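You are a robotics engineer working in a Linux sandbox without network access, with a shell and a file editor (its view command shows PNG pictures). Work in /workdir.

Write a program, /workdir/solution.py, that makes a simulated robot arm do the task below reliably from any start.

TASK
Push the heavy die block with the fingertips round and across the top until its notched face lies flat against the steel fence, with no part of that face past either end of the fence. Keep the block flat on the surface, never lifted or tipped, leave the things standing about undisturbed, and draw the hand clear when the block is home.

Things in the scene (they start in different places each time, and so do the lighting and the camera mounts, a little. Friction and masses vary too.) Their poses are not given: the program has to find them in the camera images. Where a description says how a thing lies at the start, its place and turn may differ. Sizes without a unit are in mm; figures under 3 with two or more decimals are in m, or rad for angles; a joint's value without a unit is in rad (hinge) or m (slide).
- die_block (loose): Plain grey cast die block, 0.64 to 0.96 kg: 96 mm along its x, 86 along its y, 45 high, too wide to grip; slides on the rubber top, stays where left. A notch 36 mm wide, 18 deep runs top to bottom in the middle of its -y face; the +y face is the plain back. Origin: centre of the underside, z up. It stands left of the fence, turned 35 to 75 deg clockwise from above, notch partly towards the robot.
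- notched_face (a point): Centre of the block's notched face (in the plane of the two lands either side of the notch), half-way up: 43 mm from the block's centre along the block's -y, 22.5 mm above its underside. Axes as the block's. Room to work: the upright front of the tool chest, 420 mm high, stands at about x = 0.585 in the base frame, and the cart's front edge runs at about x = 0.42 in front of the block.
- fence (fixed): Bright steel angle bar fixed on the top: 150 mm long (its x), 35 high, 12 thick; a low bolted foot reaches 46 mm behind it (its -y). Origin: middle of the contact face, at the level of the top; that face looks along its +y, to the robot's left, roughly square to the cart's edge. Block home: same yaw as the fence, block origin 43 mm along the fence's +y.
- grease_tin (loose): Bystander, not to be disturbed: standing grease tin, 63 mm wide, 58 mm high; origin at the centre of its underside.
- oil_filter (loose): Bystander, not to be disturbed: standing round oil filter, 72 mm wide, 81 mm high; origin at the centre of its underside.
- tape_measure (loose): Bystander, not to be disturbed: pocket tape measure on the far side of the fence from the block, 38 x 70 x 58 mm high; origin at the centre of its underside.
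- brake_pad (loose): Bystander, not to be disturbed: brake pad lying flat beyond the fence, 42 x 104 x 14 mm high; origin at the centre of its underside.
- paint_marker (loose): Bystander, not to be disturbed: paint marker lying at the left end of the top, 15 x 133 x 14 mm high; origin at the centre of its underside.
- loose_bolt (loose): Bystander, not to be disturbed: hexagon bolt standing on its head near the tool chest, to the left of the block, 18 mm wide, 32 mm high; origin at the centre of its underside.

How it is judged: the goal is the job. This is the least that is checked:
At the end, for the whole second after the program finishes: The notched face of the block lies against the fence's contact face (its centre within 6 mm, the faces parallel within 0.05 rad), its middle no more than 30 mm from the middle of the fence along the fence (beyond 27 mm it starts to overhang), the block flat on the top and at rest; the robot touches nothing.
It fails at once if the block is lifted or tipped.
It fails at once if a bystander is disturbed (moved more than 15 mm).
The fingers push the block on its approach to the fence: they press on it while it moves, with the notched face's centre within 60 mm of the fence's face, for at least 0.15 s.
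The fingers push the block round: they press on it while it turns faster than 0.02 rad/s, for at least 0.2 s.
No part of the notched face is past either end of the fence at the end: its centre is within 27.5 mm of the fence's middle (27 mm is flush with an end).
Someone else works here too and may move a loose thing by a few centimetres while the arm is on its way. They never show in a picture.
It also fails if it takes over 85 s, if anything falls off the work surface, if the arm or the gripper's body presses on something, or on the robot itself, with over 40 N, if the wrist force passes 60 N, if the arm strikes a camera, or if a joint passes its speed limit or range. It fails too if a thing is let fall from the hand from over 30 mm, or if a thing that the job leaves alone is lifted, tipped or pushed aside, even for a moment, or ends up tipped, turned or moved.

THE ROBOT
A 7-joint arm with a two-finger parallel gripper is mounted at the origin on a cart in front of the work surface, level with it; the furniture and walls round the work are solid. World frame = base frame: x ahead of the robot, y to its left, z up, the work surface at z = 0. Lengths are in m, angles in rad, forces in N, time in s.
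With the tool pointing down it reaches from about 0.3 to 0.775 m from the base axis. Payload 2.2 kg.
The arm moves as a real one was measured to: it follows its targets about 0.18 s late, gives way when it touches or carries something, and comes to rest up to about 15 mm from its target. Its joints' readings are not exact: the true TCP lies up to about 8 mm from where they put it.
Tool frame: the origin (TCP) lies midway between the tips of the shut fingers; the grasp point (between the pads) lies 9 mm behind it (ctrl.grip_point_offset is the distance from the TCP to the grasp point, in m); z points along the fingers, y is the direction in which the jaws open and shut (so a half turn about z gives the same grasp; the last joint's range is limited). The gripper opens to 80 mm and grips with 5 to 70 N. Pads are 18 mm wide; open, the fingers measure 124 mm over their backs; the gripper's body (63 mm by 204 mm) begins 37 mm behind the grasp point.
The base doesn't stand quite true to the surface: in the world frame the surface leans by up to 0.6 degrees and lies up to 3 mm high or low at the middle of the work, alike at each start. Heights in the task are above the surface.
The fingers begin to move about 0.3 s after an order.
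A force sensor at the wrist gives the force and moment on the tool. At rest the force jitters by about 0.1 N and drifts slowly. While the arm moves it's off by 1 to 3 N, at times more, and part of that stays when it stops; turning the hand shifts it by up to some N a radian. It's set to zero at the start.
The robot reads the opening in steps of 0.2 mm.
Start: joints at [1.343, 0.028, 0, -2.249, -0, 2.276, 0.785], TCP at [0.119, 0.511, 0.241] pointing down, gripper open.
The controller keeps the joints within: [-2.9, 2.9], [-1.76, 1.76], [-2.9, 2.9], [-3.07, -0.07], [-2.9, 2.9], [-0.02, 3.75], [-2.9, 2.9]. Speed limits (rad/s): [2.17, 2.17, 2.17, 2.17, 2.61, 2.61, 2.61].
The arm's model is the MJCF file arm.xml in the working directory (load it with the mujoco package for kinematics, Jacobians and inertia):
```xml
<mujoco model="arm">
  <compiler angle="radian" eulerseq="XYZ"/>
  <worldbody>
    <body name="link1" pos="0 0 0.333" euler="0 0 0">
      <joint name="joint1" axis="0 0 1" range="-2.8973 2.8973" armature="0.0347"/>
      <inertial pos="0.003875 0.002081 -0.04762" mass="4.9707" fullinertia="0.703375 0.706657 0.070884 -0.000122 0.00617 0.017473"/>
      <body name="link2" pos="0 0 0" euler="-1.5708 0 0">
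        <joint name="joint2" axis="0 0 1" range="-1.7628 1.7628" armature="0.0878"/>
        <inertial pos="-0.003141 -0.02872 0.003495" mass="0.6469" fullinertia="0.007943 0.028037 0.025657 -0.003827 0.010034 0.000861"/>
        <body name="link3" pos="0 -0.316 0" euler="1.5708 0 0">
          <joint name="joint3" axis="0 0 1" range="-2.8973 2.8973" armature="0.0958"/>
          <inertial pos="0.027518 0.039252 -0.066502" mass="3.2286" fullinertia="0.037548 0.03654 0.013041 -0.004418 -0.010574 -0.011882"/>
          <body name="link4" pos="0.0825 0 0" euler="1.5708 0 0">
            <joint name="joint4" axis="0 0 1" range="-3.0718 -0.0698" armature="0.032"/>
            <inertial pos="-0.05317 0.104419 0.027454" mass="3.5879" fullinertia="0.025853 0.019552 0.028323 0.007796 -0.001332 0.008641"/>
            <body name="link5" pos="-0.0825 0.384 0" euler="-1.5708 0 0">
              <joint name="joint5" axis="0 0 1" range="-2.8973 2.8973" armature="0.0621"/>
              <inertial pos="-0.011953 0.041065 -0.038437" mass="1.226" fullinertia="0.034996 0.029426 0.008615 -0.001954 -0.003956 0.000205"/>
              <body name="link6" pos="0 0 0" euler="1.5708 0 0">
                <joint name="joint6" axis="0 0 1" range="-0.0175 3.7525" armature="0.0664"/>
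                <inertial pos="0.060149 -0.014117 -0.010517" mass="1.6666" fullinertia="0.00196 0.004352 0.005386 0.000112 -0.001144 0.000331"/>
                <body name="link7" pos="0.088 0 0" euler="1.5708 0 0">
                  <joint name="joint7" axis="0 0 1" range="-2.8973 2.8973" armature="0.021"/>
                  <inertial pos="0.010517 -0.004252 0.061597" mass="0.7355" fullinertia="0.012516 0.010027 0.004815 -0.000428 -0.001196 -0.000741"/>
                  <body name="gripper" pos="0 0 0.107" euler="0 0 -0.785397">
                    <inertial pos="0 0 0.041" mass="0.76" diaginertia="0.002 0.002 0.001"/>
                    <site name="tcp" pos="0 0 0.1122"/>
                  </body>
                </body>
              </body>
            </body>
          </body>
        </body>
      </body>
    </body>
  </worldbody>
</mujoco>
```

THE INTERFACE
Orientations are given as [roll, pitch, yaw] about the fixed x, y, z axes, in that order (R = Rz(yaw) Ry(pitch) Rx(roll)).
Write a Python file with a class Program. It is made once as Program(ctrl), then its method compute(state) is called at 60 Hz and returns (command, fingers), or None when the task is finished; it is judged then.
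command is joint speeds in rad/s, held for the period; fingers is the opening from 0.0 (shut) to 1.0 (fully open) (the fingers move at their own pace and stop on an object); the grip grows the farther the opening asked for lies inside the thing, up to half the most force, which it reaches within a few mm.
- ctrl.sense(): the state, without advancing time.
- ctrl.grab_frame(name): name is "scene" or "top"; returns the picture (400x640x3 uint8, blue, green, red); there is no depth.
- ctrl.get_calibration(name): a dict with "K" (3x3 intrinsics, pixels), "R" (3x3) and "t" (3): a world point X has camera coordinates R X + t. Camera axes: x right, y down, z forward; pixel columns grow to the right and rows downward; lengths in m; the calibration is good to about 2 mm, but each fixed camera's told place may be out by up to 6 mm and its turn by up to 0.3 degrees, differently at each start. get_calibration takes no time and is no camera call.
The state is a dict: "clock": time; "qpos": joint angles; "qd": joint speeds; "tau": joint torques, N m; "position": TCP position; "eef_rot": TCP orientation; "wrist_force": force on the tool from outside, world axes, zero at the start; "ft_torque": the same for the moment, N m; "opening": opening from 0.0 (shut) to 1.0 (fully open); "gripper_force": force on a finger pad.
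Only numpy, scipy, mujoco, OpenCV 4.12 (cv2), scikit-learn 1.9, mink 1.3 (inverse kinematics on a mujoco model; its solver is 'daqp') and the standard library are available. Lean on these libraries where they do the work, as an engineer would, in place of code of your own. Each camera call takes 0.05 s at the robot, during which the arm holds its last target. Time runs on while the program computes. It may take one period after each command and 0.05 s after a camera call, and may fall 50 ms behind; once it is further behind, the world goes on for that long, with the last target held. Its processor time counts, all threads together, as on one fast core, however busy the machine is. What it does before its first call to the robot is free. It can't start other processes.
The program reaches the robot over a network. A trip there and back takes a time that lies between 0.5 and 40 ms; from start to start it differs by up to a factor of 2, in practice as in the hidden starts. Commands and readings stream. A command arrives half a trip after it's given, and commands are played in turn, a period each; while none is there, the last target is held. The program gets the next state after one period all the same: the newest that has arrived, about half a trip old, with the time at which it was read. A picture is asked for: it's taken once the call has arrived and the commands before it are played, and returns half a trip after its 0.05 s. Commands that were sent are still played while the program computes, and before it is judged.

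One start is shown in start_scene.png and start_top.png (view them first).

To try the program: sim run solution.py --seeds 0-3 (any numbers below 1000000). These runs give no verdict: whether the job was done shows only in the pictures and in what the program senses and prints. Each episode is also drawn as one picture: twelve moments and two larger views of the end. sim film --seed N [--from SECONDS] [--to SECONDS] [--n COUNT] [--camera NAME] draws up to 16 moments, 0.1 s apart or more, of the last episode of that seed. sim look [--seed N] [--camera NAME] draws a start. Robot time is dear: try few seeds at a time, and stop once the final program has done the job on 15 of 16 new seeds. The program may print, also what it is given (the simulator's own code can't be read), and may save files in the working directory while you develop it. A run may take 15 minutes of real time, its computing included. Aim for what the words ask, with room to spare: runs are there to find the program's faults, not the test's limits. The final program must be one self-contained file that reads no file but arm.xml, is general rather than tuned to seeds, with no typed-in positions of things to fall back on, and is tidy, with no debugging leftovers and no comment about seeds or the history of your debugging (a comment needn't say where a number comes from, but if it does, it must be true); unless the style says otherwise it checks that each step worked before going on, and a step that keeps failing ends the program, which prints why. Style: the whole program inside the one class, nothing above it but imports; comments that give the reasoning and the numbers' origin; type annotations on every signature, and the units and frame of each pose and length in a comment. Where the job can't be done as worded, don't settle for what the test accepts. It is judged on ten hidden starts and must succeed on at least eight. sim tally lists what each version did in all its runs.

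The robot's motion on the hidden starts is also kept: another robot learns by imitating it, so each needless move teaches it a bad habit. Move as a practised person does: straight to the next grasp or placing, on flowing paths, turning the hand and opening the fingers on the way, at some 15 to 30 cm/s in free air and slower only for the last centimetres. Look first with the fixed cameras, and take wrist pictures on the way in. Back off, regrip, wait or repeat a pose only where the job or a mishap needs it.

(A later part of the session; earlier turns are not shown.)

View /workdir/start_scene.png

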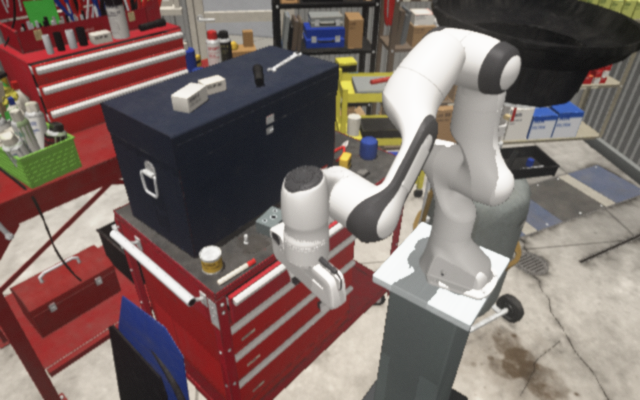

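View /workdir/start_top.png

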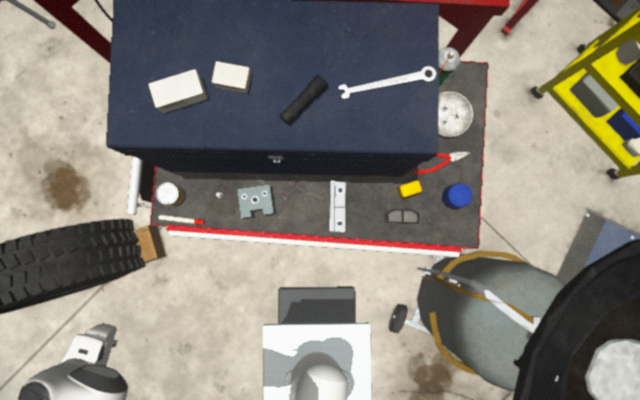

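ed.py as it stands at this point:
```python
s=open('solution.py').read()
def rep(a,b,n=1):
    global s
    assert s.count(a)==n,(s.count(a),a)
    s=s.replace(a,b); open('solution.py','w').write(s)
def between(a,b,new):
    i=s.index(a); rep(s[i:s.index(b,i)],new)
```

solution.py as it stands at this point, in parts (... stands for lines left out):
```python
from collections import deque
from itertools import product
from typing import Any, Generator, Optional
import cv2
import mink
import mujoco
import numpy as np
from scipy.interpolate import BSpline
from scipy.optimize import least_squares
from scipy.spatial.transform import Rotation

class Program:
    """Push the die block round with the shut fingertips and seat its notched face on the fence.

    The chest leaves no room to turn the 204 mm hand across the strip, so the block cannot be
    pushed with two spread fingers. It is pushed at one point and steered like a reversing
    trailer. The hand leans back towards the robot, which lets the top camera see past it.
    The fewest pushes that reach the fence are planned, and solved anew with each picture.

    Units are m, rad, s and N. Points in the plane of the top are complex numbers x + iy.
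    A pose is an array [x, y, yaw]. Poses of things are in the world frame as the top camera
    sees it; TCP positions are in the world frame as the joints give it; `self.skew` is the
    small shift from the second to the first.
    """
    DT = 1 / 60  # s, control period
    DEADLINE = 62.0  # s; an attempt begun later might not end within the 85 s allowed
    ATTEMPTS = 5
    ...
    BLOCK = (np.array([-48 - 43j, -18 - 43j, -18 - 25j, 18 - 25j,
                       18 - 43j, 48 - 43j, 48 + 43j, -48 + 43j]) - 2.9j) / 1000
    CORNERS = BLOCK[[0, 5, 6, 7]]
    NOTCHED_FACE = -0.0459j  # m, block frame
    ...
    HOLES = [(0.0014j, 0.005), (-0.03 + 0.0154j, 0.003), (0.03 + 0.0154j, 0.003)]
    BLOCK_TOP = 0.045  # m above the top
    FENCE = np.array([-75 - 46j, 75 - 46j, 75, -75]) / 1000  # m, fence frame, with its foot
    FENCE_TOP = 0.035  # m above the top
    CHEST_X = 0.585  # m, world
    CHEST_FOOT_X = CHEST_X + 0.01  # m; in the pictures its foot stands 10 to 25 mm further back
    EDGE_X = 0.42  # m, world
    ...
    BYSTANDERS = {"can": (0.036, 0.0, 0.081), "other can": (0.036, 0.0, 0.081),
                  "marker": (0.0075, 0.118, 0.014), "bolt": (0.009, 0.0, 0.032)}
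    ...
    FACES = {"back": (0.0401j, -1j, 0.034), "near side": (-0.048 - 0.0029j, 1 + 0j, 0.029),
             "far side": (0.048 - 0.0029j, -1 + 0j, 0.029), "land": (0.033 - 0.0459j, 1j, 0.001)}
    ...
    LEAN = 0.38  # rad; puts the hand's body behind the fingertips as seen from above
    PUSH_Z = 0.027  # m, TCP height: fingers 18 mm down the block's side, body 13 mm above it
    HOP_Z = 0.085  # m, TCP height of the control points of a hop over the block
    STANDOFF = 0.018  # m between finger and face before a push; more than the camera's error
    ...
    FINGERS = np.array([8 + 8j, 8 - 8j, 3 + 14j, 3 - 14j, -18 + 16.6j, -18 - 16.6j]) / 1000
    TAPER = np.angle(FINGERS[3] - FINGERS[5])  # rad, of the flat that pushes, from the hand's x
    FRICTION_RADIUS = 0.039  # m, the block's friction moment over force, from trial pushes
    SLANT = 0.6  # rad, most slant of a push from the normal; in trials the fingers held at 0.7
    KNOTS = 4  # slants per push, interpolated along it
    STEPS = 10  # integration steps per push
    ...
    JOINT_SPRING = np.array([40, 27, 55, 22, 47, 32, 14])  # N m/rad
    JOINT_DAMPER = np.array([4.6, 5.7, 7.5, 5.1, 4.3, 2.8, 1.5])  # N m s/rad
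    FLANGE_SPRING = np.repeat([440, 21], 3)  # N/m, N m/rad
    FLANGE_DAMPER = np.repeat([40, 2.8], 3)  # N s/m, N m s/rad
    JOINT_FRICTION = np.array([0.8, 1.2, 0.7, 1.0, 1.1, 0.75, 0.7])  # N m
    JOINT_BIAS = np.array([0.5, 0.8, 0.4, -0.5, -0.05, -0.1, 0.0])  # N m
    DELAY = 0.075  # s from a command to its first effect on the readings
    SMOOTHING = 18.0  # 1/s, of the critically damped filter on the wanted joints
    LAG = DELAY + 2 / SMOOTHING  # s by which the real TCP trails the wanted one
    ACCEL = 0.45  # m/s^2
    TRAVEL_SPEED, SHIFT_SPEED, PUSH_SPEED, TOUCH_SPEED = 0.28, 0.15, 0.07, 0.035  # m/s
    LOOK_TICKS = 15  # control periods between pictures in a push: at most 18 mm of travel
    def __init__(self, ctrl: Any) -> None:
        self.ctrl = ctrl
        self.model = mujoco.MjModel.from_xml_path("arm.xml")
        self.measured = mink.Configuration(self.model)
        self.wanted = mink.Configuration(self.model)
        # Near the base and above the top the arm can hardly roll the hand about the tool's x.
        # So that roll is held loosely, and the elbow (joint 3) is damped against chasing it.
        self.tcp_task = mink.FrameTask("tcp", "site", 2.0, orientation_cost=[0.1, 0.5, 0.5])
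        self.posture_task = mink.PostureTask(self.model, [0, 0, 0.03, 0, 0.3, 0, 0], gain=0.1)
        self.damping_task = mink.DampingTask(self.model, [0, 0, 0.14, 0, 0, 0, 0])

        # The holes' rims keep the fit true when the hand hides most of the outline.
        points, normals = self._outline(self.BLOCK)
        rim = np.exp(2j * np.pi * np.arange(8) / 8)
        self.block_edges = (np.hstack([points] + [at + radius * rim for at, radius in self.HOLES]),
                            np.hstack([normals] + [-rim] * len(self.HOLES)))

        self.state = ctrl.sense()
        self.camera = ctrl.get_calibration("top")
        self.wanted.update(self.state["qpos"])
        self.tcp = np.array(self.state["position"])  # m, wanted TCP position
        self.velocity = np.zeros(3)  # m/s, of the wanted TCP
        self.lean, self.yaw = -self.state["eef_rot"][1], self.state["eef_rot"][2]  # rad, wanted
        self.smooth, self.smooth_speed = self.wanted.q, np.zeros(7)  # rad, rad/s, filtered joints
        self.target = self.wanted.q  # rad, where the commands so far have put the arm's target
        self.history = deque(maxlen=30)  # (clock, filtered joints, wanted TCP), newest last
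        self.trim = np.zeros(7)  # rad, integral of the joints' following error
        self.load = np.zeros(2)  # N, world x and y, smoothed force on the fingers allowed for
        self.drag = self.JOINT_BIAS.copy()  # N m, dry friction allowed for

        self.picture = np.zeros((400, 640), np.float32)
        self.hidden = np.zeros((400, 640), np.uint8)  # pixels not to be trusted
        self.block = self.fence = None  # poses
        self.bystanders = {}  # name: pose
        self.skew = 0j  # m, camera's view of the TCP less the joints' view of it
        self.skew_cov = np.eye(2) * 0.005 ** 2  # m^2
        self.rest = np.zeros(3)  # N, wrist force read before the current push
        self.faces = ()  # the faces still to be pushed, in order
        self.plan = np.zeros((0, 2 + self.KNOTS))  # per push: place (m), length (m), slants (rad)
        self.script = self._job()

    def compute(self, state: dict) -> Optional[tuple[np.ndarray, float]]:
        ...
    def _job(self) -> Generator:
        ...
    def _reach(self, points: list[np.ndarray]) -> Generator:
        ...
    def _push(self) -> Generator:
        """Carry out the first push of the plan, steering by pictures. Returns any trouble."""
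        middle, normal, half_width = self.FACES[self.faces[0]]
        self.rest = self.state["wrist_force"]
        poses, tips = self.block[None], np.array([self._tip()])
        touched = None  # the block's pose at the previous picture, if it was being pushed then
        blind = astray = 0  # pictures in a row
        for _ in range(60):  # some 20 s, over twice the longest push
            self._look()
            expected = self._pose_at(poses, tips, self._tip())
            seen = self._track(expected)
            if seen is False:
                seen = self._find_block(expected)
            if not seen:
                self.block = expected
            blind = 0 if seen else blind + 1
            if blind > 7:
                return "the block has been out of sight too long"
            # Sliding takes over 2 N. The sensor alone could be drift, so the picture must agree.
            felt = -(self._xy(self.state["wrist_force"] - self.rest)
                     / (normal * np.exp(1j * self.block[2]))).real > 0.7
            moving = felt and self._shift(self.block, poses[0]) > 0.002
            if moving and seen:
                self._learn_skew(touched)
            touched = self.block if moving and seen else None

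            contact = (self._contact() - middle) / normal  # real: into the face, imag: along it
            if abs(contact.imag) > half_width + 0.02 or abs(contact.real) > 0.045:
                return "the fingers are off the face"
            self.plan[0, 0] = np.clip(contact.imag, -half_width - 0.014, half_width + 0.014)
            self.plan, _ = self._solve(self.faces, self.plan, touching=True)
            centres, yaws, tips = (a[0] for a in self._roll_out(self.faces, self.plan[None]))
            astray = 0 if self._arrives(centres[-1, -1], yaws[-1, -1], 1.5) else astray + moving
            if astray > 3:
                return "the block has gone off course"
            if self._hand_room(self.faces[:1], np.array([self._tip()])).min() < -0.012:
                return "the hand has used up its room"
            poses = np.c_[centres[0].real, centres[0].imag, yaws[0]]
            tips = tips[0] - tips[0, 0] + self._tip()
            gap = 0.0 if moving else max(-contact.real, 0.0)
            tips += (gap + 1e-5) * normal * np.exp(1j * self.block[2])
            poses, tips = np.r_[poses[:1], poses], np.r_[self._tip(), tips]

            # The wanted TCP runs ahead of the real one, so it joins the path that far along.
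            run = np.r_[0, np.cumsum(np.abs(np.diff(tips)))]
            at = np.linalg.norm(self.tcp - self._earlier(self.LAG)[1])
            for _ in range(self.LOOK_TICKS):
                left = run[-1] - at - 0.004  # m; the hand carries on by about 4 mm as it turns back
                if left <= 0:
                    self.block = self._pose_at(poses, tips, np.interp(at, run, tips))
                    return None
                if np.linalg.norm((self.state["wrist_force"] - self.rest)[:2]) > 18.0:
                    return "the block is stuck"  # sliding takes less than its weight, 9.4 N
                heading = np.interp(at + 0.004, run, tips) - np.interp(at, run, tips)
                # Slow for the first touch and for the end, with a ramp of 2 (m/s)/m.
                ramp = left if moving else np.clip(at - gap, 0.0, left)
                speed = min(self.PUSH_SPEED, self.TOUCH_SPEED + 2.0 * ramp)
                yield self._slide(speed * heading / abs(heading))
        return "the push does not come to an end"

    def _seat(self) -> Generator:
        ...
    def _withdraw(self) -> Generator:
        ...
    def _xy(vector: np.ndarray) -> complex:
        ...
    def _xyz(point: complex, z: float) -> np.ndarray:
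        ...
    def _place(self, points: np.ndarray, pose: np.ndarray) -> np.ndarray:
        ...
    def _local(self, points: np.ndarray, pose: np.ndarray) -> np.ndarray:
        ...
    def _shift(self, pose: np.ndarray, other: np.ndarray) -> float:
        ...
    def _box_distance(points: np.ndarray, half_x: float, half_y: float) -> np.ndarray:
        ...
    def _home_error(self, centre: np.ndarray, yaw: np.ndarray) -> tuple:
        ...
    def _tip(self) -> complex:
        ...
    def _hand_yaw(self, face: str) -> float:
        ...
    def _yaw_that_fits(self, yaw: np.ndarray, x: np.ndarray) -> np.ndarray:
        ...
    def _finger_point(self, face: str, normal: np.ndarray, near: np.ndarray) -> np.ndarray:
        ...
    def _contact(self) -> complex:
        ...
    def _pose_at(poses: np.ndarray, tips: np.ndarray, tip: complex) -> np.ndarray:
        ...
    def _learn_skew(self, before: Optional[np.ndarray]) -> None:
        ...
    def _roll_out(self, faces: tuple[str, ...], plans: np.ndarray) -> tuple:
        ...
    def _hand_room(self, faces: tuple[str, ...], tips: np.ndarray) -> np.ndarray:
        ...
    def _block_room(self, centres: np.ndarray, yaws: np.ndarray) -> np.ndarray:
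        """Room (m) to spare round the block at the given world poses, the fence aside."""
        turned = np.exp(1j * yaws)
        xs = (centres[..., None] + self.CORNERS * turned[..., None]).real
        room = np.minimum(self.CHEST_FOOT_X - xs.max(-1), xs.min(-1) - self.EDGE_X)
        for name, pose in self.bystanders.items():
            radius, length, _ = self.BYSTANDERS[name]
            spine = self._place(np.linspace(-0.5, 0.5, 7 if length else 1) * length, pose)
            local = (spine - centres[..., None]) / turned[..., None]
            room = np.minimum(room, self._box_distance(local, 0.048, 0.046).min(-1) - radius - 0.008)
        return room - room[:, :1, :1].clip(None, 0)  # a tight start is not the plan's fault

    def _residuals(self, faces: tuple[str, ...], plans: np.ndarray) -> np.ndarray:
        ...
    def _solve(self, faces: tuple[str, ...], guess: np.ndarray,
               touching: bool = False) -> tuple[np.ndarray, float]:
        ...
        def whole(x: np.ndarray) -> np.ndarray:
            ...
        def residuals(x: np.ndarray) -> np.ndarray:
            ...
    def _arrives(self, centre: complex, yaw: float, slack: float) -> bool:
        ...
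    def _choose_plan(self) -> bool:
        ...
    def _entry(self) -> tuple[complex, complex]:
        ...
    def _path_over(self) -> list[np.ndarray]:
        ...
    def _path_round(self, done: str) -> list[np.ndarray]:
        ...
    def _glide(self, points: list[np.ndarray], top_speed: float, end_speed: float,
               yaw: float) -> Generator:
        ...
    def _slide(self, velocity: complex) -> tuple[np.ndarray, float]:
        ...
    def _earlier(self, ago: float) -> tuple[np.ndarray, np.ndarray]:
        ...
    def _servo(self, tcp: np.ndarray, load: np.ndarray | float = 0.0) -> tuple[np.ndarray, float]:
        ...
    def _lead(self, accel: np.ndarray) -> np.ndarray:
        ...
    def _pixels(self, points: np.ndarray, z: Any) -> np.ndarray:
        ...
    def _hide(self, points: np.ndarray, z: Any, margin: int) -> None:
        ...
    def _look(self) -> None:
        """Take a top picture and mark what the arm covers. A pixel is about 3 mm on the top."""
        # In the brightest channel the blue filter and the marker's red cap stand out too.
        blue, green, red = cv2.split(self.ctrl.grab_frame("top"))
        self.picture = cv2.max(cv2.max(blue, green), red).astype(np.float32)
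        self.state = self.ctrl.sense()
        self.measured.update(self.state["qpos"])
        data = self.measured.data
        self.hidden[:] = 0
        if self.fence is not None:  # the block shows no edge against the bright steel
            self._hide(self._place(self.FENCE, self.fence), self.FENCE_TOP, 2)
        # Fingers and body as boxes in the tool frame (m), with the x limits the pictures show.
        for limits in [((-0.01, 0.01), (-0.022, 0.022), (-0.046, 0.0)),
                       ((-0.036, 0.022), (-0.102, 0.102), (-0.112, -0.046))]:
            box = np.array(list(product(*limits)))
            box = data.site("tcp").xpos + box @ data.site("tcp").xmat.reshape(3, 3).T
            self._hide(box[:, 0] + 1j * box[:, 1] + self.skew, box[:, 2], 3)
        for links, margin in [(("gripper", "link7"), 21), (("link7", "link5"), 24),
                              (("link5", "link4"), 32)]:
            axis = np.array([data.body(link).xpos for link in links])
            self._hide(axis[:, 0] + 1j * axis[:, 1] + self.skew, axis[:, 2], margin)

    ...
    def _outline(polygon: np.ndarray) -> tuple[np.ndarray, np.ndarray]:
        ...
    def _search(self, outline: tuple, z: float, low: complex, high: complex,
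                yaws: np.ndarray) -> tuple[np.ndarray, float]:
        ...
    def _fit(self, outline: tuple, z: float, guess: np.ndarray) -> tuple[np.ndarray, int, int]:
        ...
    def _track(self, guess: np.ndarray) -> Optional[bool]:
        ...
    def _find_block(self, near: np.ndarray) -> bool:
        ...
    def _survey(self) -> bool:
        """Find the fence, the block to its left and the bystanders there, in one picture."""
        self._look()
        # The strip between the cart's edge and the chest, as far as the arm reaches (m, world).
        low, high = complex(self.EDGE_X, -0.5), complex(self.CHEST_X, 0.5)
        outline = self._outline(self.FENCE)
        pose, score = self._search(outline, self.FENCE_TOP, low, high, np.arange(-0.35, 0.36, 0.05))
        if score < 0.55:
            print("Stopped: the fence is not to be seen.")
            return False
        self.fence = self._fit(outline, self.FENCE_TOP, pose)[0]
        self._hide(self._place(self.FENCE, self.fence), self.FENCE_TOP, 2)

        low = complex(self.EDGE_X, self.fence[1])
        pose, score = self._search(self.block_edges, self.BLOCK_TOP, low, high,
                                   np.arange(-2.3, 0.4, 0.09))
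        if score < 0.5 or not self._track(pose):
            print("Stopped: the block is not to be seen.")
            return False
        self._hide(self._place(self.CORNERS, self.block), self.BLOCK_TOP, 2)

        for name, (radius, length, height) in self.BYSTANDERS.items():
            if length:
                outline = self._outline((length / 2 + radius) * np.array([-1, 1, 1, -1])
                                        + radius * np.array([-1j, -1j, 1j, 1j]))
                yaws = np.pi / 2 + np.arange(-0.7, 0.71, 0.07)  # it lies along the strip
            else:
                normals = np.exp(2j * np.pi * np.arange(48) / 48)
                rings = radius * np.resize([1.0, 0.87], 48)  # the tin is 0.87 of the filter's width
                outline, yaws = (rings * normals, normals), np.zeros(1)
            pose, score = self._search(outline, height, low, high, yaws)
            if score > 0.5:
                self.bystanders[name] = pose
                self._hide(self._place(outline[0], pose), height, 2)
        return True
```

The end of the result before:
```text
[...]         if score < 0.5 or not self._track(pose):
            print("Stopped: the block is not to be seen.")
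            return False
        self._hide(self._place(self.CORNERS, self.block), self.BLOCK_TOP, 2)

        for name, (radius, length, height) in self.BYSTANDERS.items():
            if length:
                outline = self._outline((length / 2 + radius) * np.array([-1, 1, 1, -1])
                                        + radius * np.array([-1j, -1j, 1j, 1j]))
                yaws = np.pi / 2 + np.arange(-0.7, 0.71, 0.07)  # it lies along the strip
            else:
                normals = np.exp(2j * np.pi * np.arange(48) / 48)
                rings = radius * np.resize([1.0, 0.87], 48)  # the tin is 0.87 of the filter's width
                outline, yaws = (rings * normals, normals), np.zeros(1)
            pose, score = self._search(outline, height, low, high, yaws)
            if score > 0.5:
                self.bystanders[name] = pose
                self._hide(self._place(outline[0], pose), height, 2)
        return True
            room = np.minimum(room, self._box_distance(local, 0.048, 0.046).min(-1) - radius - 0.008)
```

```bash
cd /workdir; python - <<'E'
from ed import *
rep("            room = np.minimum(room, self._box_distance(local, 0.048, 0.046).min(-1) - radius - 0.008)","            distance = self._box_distance(local, 0.048, 0.046).min(-1)\n            room = np.minimum(room, distance - radius - 0.008)  # 8 mm for steering errors")
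rep("# Sliding takes over 2 N. The sensor alone could be drift, so the picture must agree.","# Sliding takes a few N. So small a force could be drift: the picture must agree.")
rep("# N m, dry friction allowed for","# N m, dry friction allowed for; no lead at first")
rep("The fewest pushes that reach the fence are planned, and solved anew with each picture.","Mostly one push on a side turns the block and one on its back takes it home; the pushes\n    are planned together, and solved anew with each picture.")
rep('''        astray''','''        astray''',s.count("        astray"))
rep('''            elif self.tcp[2] < self.state["position"][2] and \\
                    self.state["wrist_force"][2] - rest[2] > 8.0:''','''            elif (self.tcp[2] < self.state["position"][2]  # sinking; 8 N is well above drift
                  and self.state["wrist_force"][2] - rest[2] > 8.0):''')
rep("            poses = np.c_[centres[0].real","\n            # The path from here: straight across any gap to the face, then the planned push.\n            poses = np.c_[centres[0].real")
rep("        for links, margin in","        # Wrist and forearm as thick lines between their joints, with radii in pixels.\n        for links, margin in")
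rep("        if score < 0.55:","        if score < 0.55:  # in trial pictures true matches scored about 0.65 to 0.85")
E
sed -n 255,592p solution.py; awk 'length>100' solution.py
python - <<'E'
import pickle,numpy as np
for i in range(4):
    L=pickle.load(open(f'data/run{i}.pkl','rb'))['L']; o=[];prev=''
    for l in L:
        if l['ph']=='_push' and prev!='_push': r=l['wrist_force'][2]
        if l['ph'] in('_push','_seat','_withdraw'): o.append(l['wrist_force'][2]-r)
        prev=l['ph']
    print(i,'Fz range',round(min(o),1),round(max(o),1))
E
```

```bash
cd /workdir; sim run solution.py --seeds 100-107 | sed 's/(forces smoothed.*limit)//' | grep -v printed
```

```text
                ramp = left if moving else np.clip(at - gap, 0.0, left)
                speed = min(self.PUSH_SPEED, self.TOUCH_SPEED + 2.0 * ramp)
                yield self._slide(speed * heading / abs(heading))
        return "the push does not come to an end"

    def _seat(self) -> Generator:
        """Press the block gently against the fence until it is felt to stop there.

        If it has arrived well off centre, keep pressing and slide it along the fence.
        """
        inward = -1j * np.exp(1j * self.fence[2])
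        # A block that arrives askew pivots on its leading corner; the fingers follow sideways.
        along, _, turn = self._home_error(self._xy(self.block), self.block[2])
        pivot = abs(self.FACES["back"][0] - self.NOTCHED_FACE) * np.sin(turn)  # m along the fence
        travel = 0.0  # m
        for tick in range(round(5.0 / self.DT)):
            force = -(self._xy(self.state["wrist_force"] - self.rest) / inward).real
            off_centre = abs(along) > 0.014  # half of what the fence allows
            # 10 N is more than the heaviest block weighs, so it cannot be sliding freely.
            if force > 10.0 and not off_centre:
                return None
            if travel > 0.045:
                return "the fence was not felt"
            sideways = np.clip(3.0 * pivot, -0.015, 0.015)  # m/s
            pivot -= sideways * self.DT
            if off_centre and force > 8.0:
                sideways -= 0.02 * np.sign(along)
                if tick % self.LOOK_TICKS == 0:
                    self._look()
                    if not (self._track(self.block) or self._find_block(self.block)):
                        return "the block went out of sight at the fence"
                    along = self._home_error(self._xy(self.block), self.block[2])[0]
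            speed = self.TOUCH_SPEED * np.clip((12.0 - force) / 4.0, -1, 1)  # settles at 12 N
            travel += speed * self.DT
            yield self._slide(inward * complex(speed, sideways))
        return "the block does not slide along the fence"

    def _withdraw(self) -> Generator:
        """Ease off the face, so as not to drag it up, then rise and uncover the block."""
        away = -self.FACES[self.faces[0]][1] * np.exp(1j * self.block[2])
        off = self._xy(self.tcp) + 0.03 * away
        points = [self._xyz(off, self.tcp[2]), self._xyz(off + 0.01 * away, self.HOP_Z),
                  self._xyz(complex(self.block[0] - 0.07, (off + 0.02 * away).imag), 0.13)]
        for _, command in self._glide(points, self.SHIFT_SPEED, 0.0, self.yaw):
            yield command
        for _ in range(round(self.LAG / self.DT)):
            yield self._servo(self.tcp)

    # ------------------------------------------------------------------ geometry

    @staticmethod
    def _xy(vector: np.ndarray) -> complex:
        return complex(vector[0], vector[1])

    @staticmethod
    def _xyz(point: complex, z: float) -> np.ndarray:
        return np.array([point.real, point.imag, z])

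    def _place(self, points: np.ndarray, pose: np.ndarray) -> np.ndarray:
        """Points (m) from the frame of a thing at `pose` to the world frame."""
        return self._xy(pose) + points * np.exp(1j * pose[2])

    def _local(self, points: np.ndarray, pose: np.ndarray) -> np.ndarray:
        """Points (m) from the world frame to the frame of a thing at `pose`."""
        return (points - self._xy(pose)) * np.exp(-1j * pose[2])

    def _shift(self, pose: np.ndarray, other: np.ndarray) -> float:
        """The most (m) that a corner of the block moves between two poses."""
        return np.abs(self._place(self.CORNERS, pose) - self._place(self.CORNERS, other)).max()

    @staticmethod
    def _box_distance(points: np.ndarray, half_x: float, half_y: float) -> np.ndarray:
        """Signed distance (m) of points from a rectangle centred on the origin of their frame."""
        dx, dy = np.abs(points.real) - half_x, np.abs(points.imag) - half_y
        return np.hypot(dx.clip(0), dy.clip(0)) + np.maximum(dx, dy).clip(None, 0)

    def _home_error(self, centre: np.ndarray, yaw: np.ndarray) -> tuple:
        """The notched face's centre along and off the fence (m), and its turn from it (rad)."""
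        face = self._local(centre + self.NOTCHED_FACE * np.exp(1j * yaw), self.fence)
        return face.real, face.imag, yaw - self.fence[2]

    def _tip(self) -> complex:
        """The real TCP (m) in the world frame as the camera sees it."""
        return self._xy(self.state["position"]) + self.skew

    def _hand_yaw(self, face: str) -> float:
        """World yaw (rad) of the hand for a push on `face`; at 0 it lies along the chest.

        Parallel to the fence, the flat of the finger helps to hold the block square. Where a can
        crowds the near side, the hand's left end is swung 45 mm towards the robot.
        """
        return {"back": self.fence[2] - self.TAPER, "crowded side": 0.45}.get(face, 0.0)

    def _yaw_that_fits(self, yaw: np.ndarray, x: np.ndarray) -> np.ndarray:
        """`yaw` (rad), cut back so that the hand's ends clear the chest at world TCP `x` (m)."""
        # The leaning body reaches 12 mm ahead of the TCP and 102 mm to either side.
        most = np.maximum(self.CHEST_X - 0.012 - x, 0.0) / 0.102
        return np.clip(yaw, -most, most)

    def _finger_point(self, face: str, normal: np.ndarray, near: np.ndarray) -> np.ndarray:
        """The point of the fingers (m from the TCP, world axes) foremost along a unit normal,
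        when they push on `face` near the world point `near` (m)."""
        yaw = self._yaw_that_fits(self._hand_yaw(face), (near - self.skew).real)
        corners = self.FINGERS * np.exp(1j * yaw)[..., None]
        weights = np.exp((corners * np.conj(normal)[..., None]).real / 0.002)  # soft maximum
        return (weights * corners).sum(-1) / weights.sum(-1)

    def _contact(self) -> complex:
        """The point of the fingers (m, block frame) nearest to the face being pushed."""
        normal = self.FACES[self.faces[0]][1] * np.exp(1j * self.block[2])
        tip = self._tip()
        return self._local(tip + self._finger_point(self.faces[0], normal, tip), self.block)

    @staticmethod
    def _pose_at(poses: np.ndarray, tips: np.ndarray, tip: complex) -> np.ndarray:
        """The block's planned pose where the planned TCP path `tips` comes nearest to `tip`."""
        index = np.arange(len(tips))
        fine = np.linspace(0, index[-1], 400)
        nearest = fine[np.abs(np.interp(fine, index, tips) - tip).argmin()]
        return np.array([np.interp(nearest, index, column) for column in poses.T])

    def _learn_skew(self, before: Optional[np.ndarray]) -> None:
        """Kalman update of the skew from where the fingers must be to move the block as seen."""
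        middle, normal, _ = self.FACES[self.faces[0]]
        turn = np.exp(1j * self.block[2])
        contact, skew = self._contact(), self.skew
        # Each clue: (world direction, how much further along it the fingers are in m, spread).
        clues = [(normal * turn, ((middle - contact) / normal).real, 0.003)]
        if before is not None and abs(step := self._xy(self.block - before)) > 0.004:
            # The turn per distance gives the lever of the push; best known when it is short.
            lever = self.FRICTION_RADIUS ** 2 * (self.block[2] - before[2]) / abs(step)
            side = -1j * step / abs(step) * np.exp(-0.5j * (self.block[2] + before[2]))
            clues.append((side * turn, lever - (contact / side).real, 0.006 + 0.4 * abs(lever)))
        self.skew_cov += np.eye(2) * 0.001 ** 2  # the joints' error changes with the posture
        for direction, error, spread in clues:
            row = np.array([direction.real, direction.imag])
            gain = self.skew_cov @ row / (row @ self.skew_cov @ row + spread ** 2)
            self.skew += self._xy(gain) * (error - ((self.skew - skew) / direction).real)
            self.skew_cov -= np.outer(gain, row @ self.skew_cov)

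    # ------------------------------------------------------------------ planning

    def _roll_out(self, faces: tuple[str, ...], plans: np.ndarray) -> tuple:
        """Block centres (m), block yaws and TCP points (m), world frame, by [plan, push, step].

        Slow pushing with an ellipsoidal limit surface: the block moves along the force, and
        turns by the force's lever over the friction radius squared for each unit of distance.
        """
        steps = (np.arange(self.STEPS) + 0.5) / self.STEPS * (self.KNOTS - 1)
        blend = (1 - np.abs(steps - np.arange(self.KNOTS)[:, None])).clip(0)
        centre, yaw = np.full(len(plans), self._xy(self.block)), np.full(len(plans), self.block[2])
        trace = []
        for i, face in enumerate(faces):
            middle, normal, _ = self.FACES[face]
            moves = normal * np.exp(1j * (plans[:, i, 2:] @ blend)) * plans[:, i, 1:2] / self.STEPS
            contact, turned = middle + 1j * normal * plans[:, i, 0], np.exp(1j * yaw)
            finger = self._finger_point(face, normal * turned, centre + contact * turned)
            trace.append((centre, yaw, centre + contact * turned - finger))
            for move in moves.T:
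                turn = (np.conj(contact) * move).imag / self.FRICTION_RADIUS ** 2
                centre, yaw = centre + move * np.exp(1j * (yaw + turn / 2)), yaw + turn
                # As the block turns it rolls over the fingers, and the contact shifts with it.
                turned, earlier = np.exp(1j * yaw), finger
                finger = self._finger_point(face, normal * turned, centre + contact * turned)
                contact = contact + 1j * normal * ((finger - earlier) / (normal * turned)).imag
                trace.append((centre, yaw, centre + contact * turned - finger))
        return tuple(np.array(part).T.reshape(len(plans), len(faces), -1) for part in zip(*trace))

    def _hand_room(self, faces: tuple[str, ...], tips: np.ndarray) -> np.ndarray:
        """Room (m) to spare round the hand for TCP points (m, world) by [plan, push, step]."""
        # Seen from above, the low part of the leaning body lies within 28 mm of a line 17 mm
        # behind the TCP, and the fingers within 20 mm of a point 5 mm behind it. 12 mm more are
        # kept from things whose place comes from the camera.
        ahead = np.exp(1j * self._yaw_that_fits([[self._hand_yaw(f)] for f in faces], tips.real))
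        fingers, body = tips - 0.005 * ahead, tips - 0.017 * ahead
        room = np.minimum(self.CHEST_X - 0.012 - (tips - self.skew / 2).real,
                          self._local(fingers, self.fence).imag - 0.032)
        for name, pose in self.bystanders.items():
            radius, length, height = self.BYSTANDERS[name]
            if height > self.BLOCK_TOP:
                distance = self._box_distance((self._xy(pose) - body) / ahead, 0.028, 0.102)
            else:
                distance = self._box_distance(self._local(fingers, pose), length / 2, 0.0) - 0.02
            if height > self.PUSH_Z - 0.012:  # the fingers pass over anything lower
                room = np.minimum(room, distance - radius - 0.012)
        return room

    def _block_room(self, centres: np.ndarray, yaws: np.ndarray) -> np.ndarray:
        """Room (m) to spare round the block at the given world poses, the fence aside."""
        turned = np.exp(1j * yaws)
        xs = (centres[..., None] + self.CORNERS * turned[..., None]).real
        room = np.minimum(self.CHEST_FOOT_X - xs.max(-1), xs.min(-1) - self.EDGE_X)
        for name, pose in self.bystanders.items():
            radius, length, _ = self.BYSTANDERS[name]
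            spine = self._place(np.linspace(-0.5, 0.5, 7 if length else 1) * length, pose)
            local = (spine - centres[..., None]) / turned[..., None]
            distance = self._box_distance(local, 0.048, 0.046).min(-1)
            room = np.minimum(room, distance - radius - 0.008)  # 8 mm for steering errors
        return room - room[:, :1, :1].clip(None, 0)  # a tight start is not the plan's fault

    def _residuals(self, faces: tuple[str, ...], plans: np.ndarray) -> np.ndarray:
        """What is wrong with each plan; each term is divided by how much of it is tolerable."""
        centres, yaws, tips = self._roll_out(faces, plans)
        along, gap, turn = self._home_error(centres[:, -1], yaws[:, -1])
        # Lining up over the last 60 mm or so leaves the slant free for corrections there.
        nearness = (0.25 + np.exp(-gap.clip(0) / 0.06)) * np.sqrt(plans[:, -1, 1:2] / 0.2)
        normals = np.array([self.FACES[face][1] for face in faces]) * np.exp(1j * yaws[:, :, 0])
        tips = np.dstack([tips[:, :, 0] - self.STANDOFF * normals, tips])
        corners = centres[..., None] + self.CORNERS * np.exp(1j * yaws)[..., None]
        # Keep off the fence while askew: by 10 mm, shrinking to none as the block comes square.
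        fence_room = (self._local(corners, self.fence).imag.min(-1)
                      - 0.01 * np.tanh(4 * (yaws - self.fence[2])) ** 2)
        # The camera sees only what lies beyond the hand: 40 mm of the block should.
        view_room = corners.real.max(-1) - tips[:, :, 1:].real - 0.04
        # A block that hugs the chest cannot be steered: it needs its half diagonal to turn in.
        turning_room = self.CHEST_FOOT_X - 0.064 - centres.real
        terms = [along[:, -1] / 0.008, gap[:, -1] / 0.002, turn[:, -1] / 0.04,
                 nearness * along / 0.015, nearness * turn / 0.25,
                 plans[:, :, 0] / 0.04, plans[:, :-1, 1] / 0.15,
                 plans[:, :, 2:] / 0.6, np.diff(plans[:, :, 2:]) / 0.6]
        terms += [room.clip(None, 0) for room in (
            fence_room / 0.004, view_room / 0.04, self._block_room(centres, yaws) / 0.004,
            turning_room / 0.02, self._hand_room(faces, tips) / 0.002)]
        return np.hstack([term.reshape(len(plans), -1) for term in terms])

    def _solve(self, faces: tuple[str, ...], guess: np.ndarray,
               touching: bool = False) -> tuple[np.ndarray, float]:
        """The best plan near `guess`, and its cost. Once `touching`, the first place is fixed."""
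        high = np.array([[self.FACES[face][2], 0.6] + [self.SLANT] * self.KNOTS for face in faces])
        low = -high
        low[:, 1] = 0.0
        scale = np.tile([0.02, 0.03] + [0.3] * self.KNOTS, len(faces))
        start = guess.ravel().clip(low.ravel() + 0.05 * scale, high.ravel() - 0.04 * scale)
        free = slice(int(touching), None)
        probes = np.vstack([np.zeros(scale.size), np.diag(scale * 1e-5)[free]])
        cache = {}

        def whole(x: np.ndarray) -> np.ndarray:
            return np.r_[guess[0, :int(touching)], x]

        def residuals(x: np.ndarray) -> np.ndarray:
            """One batch gives the residuals and their forward differences alike."""
            batch = self._residuals(faces, (whole(x) + probes).reshape(-1, *guess.shape))
            cache["jacobian"] = (batch[1:] - batch[0]).T / (scale[free] * 1e-5)
            return batch[0]

        fit = least_squares(residuals, start[free], lambda x: cache["jacobian"],
                            (low.ravel()[free], high.ravel()[free]), x_scale=scale[free],
                            ftol=1e-3, max_nfev=10 if touching else 30)
        return whole(fit.x).reshape(guess.shape), fit.cost

    def _arrives(self, centre: complex, yaw: float, slack: float) -> bool:
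        """Whether a push that ends at this world pose leaves the fence able to do the rest."""
        along, gap, turn = self._home_error(centre, yaw)
        return max(abs(along) / 0.04, abs(gap) / 0.01, abs(turn) / 0.15) < slack

    def _choose_plan(self) -> bool:
        """Pick the cheapest series of pushes. All end on the back, opposite the notched face."""
        best = np.inf
        to_turn = self.fence[2] - self.block[2]
        to_go = abs(self._home_error(self._xy(self.block), self.fence[2])[1])
        # What may come before it, and the price of that: a change of face must buy a clearly
        # safer push, the more so the longer the way round.
        for first, price in [((), 0.0), (("near side",), 0.4), (("crowded side",), 2.5),
                             (("land",), 2.5), (("far side",), 6.0), (("land", "near side"), 6.0),
                             (("back", "near side"), 6.0), (("far side", "near side"), 9.0)]:
            faces = first + ("back",)
            # Two first guesses (place in m, length in m, slant in rad): turn the block at once,
            # or first crab it along the strip.
            turning = (-0.025 * np.clip(2 * to_turn, -1, 1), 0.03, 0.0)
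            for place, length, slant in [turning, (0.02, 0.08, -0.5)][:len(faces)]:
                if price + 1.0 * (slant != 0) > best:  # nothing worth having is left to gain
                    break
                guess = np.tile([place, length] + [slant] * self.KNOTS, (len(faces), 1))
                guess[-1] = [turning[0] * 0.04 / max(to_go, 0.04), to_go] + [0.0] * self.KNOTS
                plan, cost = self._solve(faces, guess)
                centres, yaws, tips = self._roll_out(faces, plan[None])
                room = np.minimum(self._hand_room(faces, tips), self._block_room(centres, yaws))
                if (cost + price < best and room.min() > -0.006
                        and self._arrives(centres[0, -1, -1], yaws[0, -1, -1], 1.0)):
                    best, self.faces, self.plan = cost + price, faces, plan
        return best < np.inf

    def _entry(self) -> tuple[complex, complex]:
        """Where the TCP waits for the next push (m, joints' world frame), and the way to push."""
        normal = self.FACES[self.faces[0]][1] * np.exp(1j * self.block[2])
        tip = self._roll_out(self.faces, self.plan[None])[2][0, 0, 0]
        return tip - self.STANDOFF * normal - self.skew, normal

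    def _path_over(self) -> list[np.ndarray]:
        """Control points (m, world) of a path over everything and down beside the block."""
        entry, normal = self._entry()
        down = [self._xyz(entry, 0.06), self._xyz(entry, self.PUSH_Z),
                self._xyz(entry + 0.005 * normal, self.PUSH_Z)]
        # From afar the path sinks to 130 mm, well above the tallest bystander, and bows out
        # round the base where a straight line would fold the elbow nearly to its limit.
        above = self._xyz(entry, np.clip(self.tcp[2], self.HOP_Z, 0.13))
        middle = (self.tcp + above) / 2
        if np.linalg.norm(above - self.tcp) > 0.25:
            middle[:2] *= max(1.0, 0.44 / abs(self._xy(middle)))
            return [middle, above] + down
        return [above] + down

    def _path_round(self, done: str) -> list[np.ndarray]:
        """Control points (m, world) from the face `done` round the corner to the next face.

        Where the faces do not meet, or something stands by the corner, the path hops instead.
        """
        self.plan, _ = self._solve(self.faces, self.plan)
        entry, normal = self._entry()
        previous = self.FACES[done][1] * np.exp(1j * self.block[2])
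        off = self._xy(self.tcp) - self.STANDOFF * previous
        if abs(previous + normal) > 1:
            corners = self._place(self.CORNERS, self.block)
            corner = corners[(corners / (previous + normal)).real.argmin()]
            normals = previous * (normal / previous) ** np.array([0.15, 0.5, 0.85])
            bend = corner - self._finger_point(done, normals, corner) - self.STANDOFF * normals
            if self._hand_room((done, self.faces[0]), bend).min() > 0:
                points = [off, *(bend - self.skew), entry, entry + 0.008 * normal]
                return [self._xyz(point, self.PUSH_Z) for point in points]
        return [self._xyz(off, self.PUSH_Z), self._xyz(off, self.HOP_Z)] + self._path_over()

    # ------------------------------------------------------------------ motion

    def _glide(self, points: list[np.ndarray], top_speed: float, end_speed: float,
               yaw: float) -> Generator:
        """Follow a spline over the control points (m, world), turning the hand on the way.

        Yields the distance left (m) and the command.
        """
        control = np.array([self.tcp, self.tcp + 0.1 * self.velocity + 1e-5, *points])
        knots = np.r_[0, 0, np.linspace(0, 1, len(control) - 1), 1, 1]
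        spline, u = BSpline(knots, control, 2), np.linspace(0, 1, 600)
        run = np.r_[0, np.cumsum(np.linalg.norm(np.diff(spline(u), axis=0), axis=1))]
        bend = (np.linalg.norm(np.cross(spline(u, 1), spline(u, 2)), axis=1)
                / np.linalg.norm(spline(u, 1), axis=1) ** 3)
        # The fastest speed from which the hand can still brake for every bend and for the end.
        limit = np.sqrt(2 * self.ACCEL / (bend + 1e-6)).clip(self.TOUCH_SPEED, top_speed)
0 Fz range -1.5 6.7
1 Fz range -1.7 1.4
2 Fz range -1.5 2.9
3 Fz range -0.8 2.8
```

```text
seed 100: ran (14.84 s, 0.25 s of it while the program computed)
  peaks : {'wrist_N': 16.84, 'joint_speed': 0.35}
    Block is +6.6 mm along the fence, -2.1 mm off it and turned +0.008 rad.
    Done: the block is home.
seed 101: refused: the simulator gave no answer (it ran too long, or crashed on this scene)
seed 102: ran (15.57 s, 0.39 s of it while the program computed)
  peaks : {'wrist_N': 10.81, 'joint_speed': 0.37}; upsets: ['die_block was moved 26 mm at 2.0 s']
    The block was moved: planning again.
    Block is -1.7 mm along the fence, -2.7 mm off it and turned +0.005 rad.
    Done: the block is home.
seed 103: ran (11.49 s, 0.31 s of it while the program computed)
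  peaks : {'wrist_N': 12.19, 'joint_speed': 0.34}; upsets: ['die_block was moved 18 mm at 1.8 s']
    The block was moved: planning again.
    Block is +14.9 mm along the fence, -1.0 mm off it and turned -0.000 rad.
    Done: the block is home.
seed 104: ran (12.55 s, 0.21 s of it while the program computed)
  peaks : {'wrist_N': 13.07, 'joint_speed': 0.35}
    Block is +6.2 mm along the fence, -1.8 mm off it and turned +0.004 rad.
    Done: the block is home.
seed 105: ran (14.58 s, 0.24 s of it while the program computed)
  peaks : {'wrist_N': 11.42, 'joint_speed': 0.39}; upsets: ['die_block was moved 29 mm at 2.3 s']
    The block was moved: planning again.
    Block is +1.6 mm along the fence, -2.2 mm off it and turned +0.003 rad.
    Done: the block is home.
seed 106: ran (14.16 s, 0.31 s of it while the program computed)
  peaks : {'wrist_N': 12.17, 'joint_speed': 0.39}
    Block is +2.3 mm along the fence, -2.3 mm off it and turned +0.004 rad.
    Done: the block is home.
seed 107: ran (9.25 s, 0.26 s of it while the program computed)
  peaks : {'wrist_N': 11.52, 'joint_speed': 0.3}
    Block is -8.6 mm along the fence, -1.8 mm off it and turned -0.002 rad.
    Done: the block is home.
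seed 100 drawn, picture: /workdir/pics/film_40_100.png
seed 102 drawn, picture: /workdir/pics/film_40_102.png
seed 103 drawn, picture: /workdir/pics/film_40_103.png
seed 104 drawn, picture: /workdir/pics/film_40_104.png
seed 105 drawn, picture: /workdir/pics/film_40_105.png
seed 106 drawn, picture: /workdir/pics/film_40_106.png
seed 107 drawn, picture: /workdir/pics/film_40_107.png
8 run; prints shown for 7 of 8 runs
```

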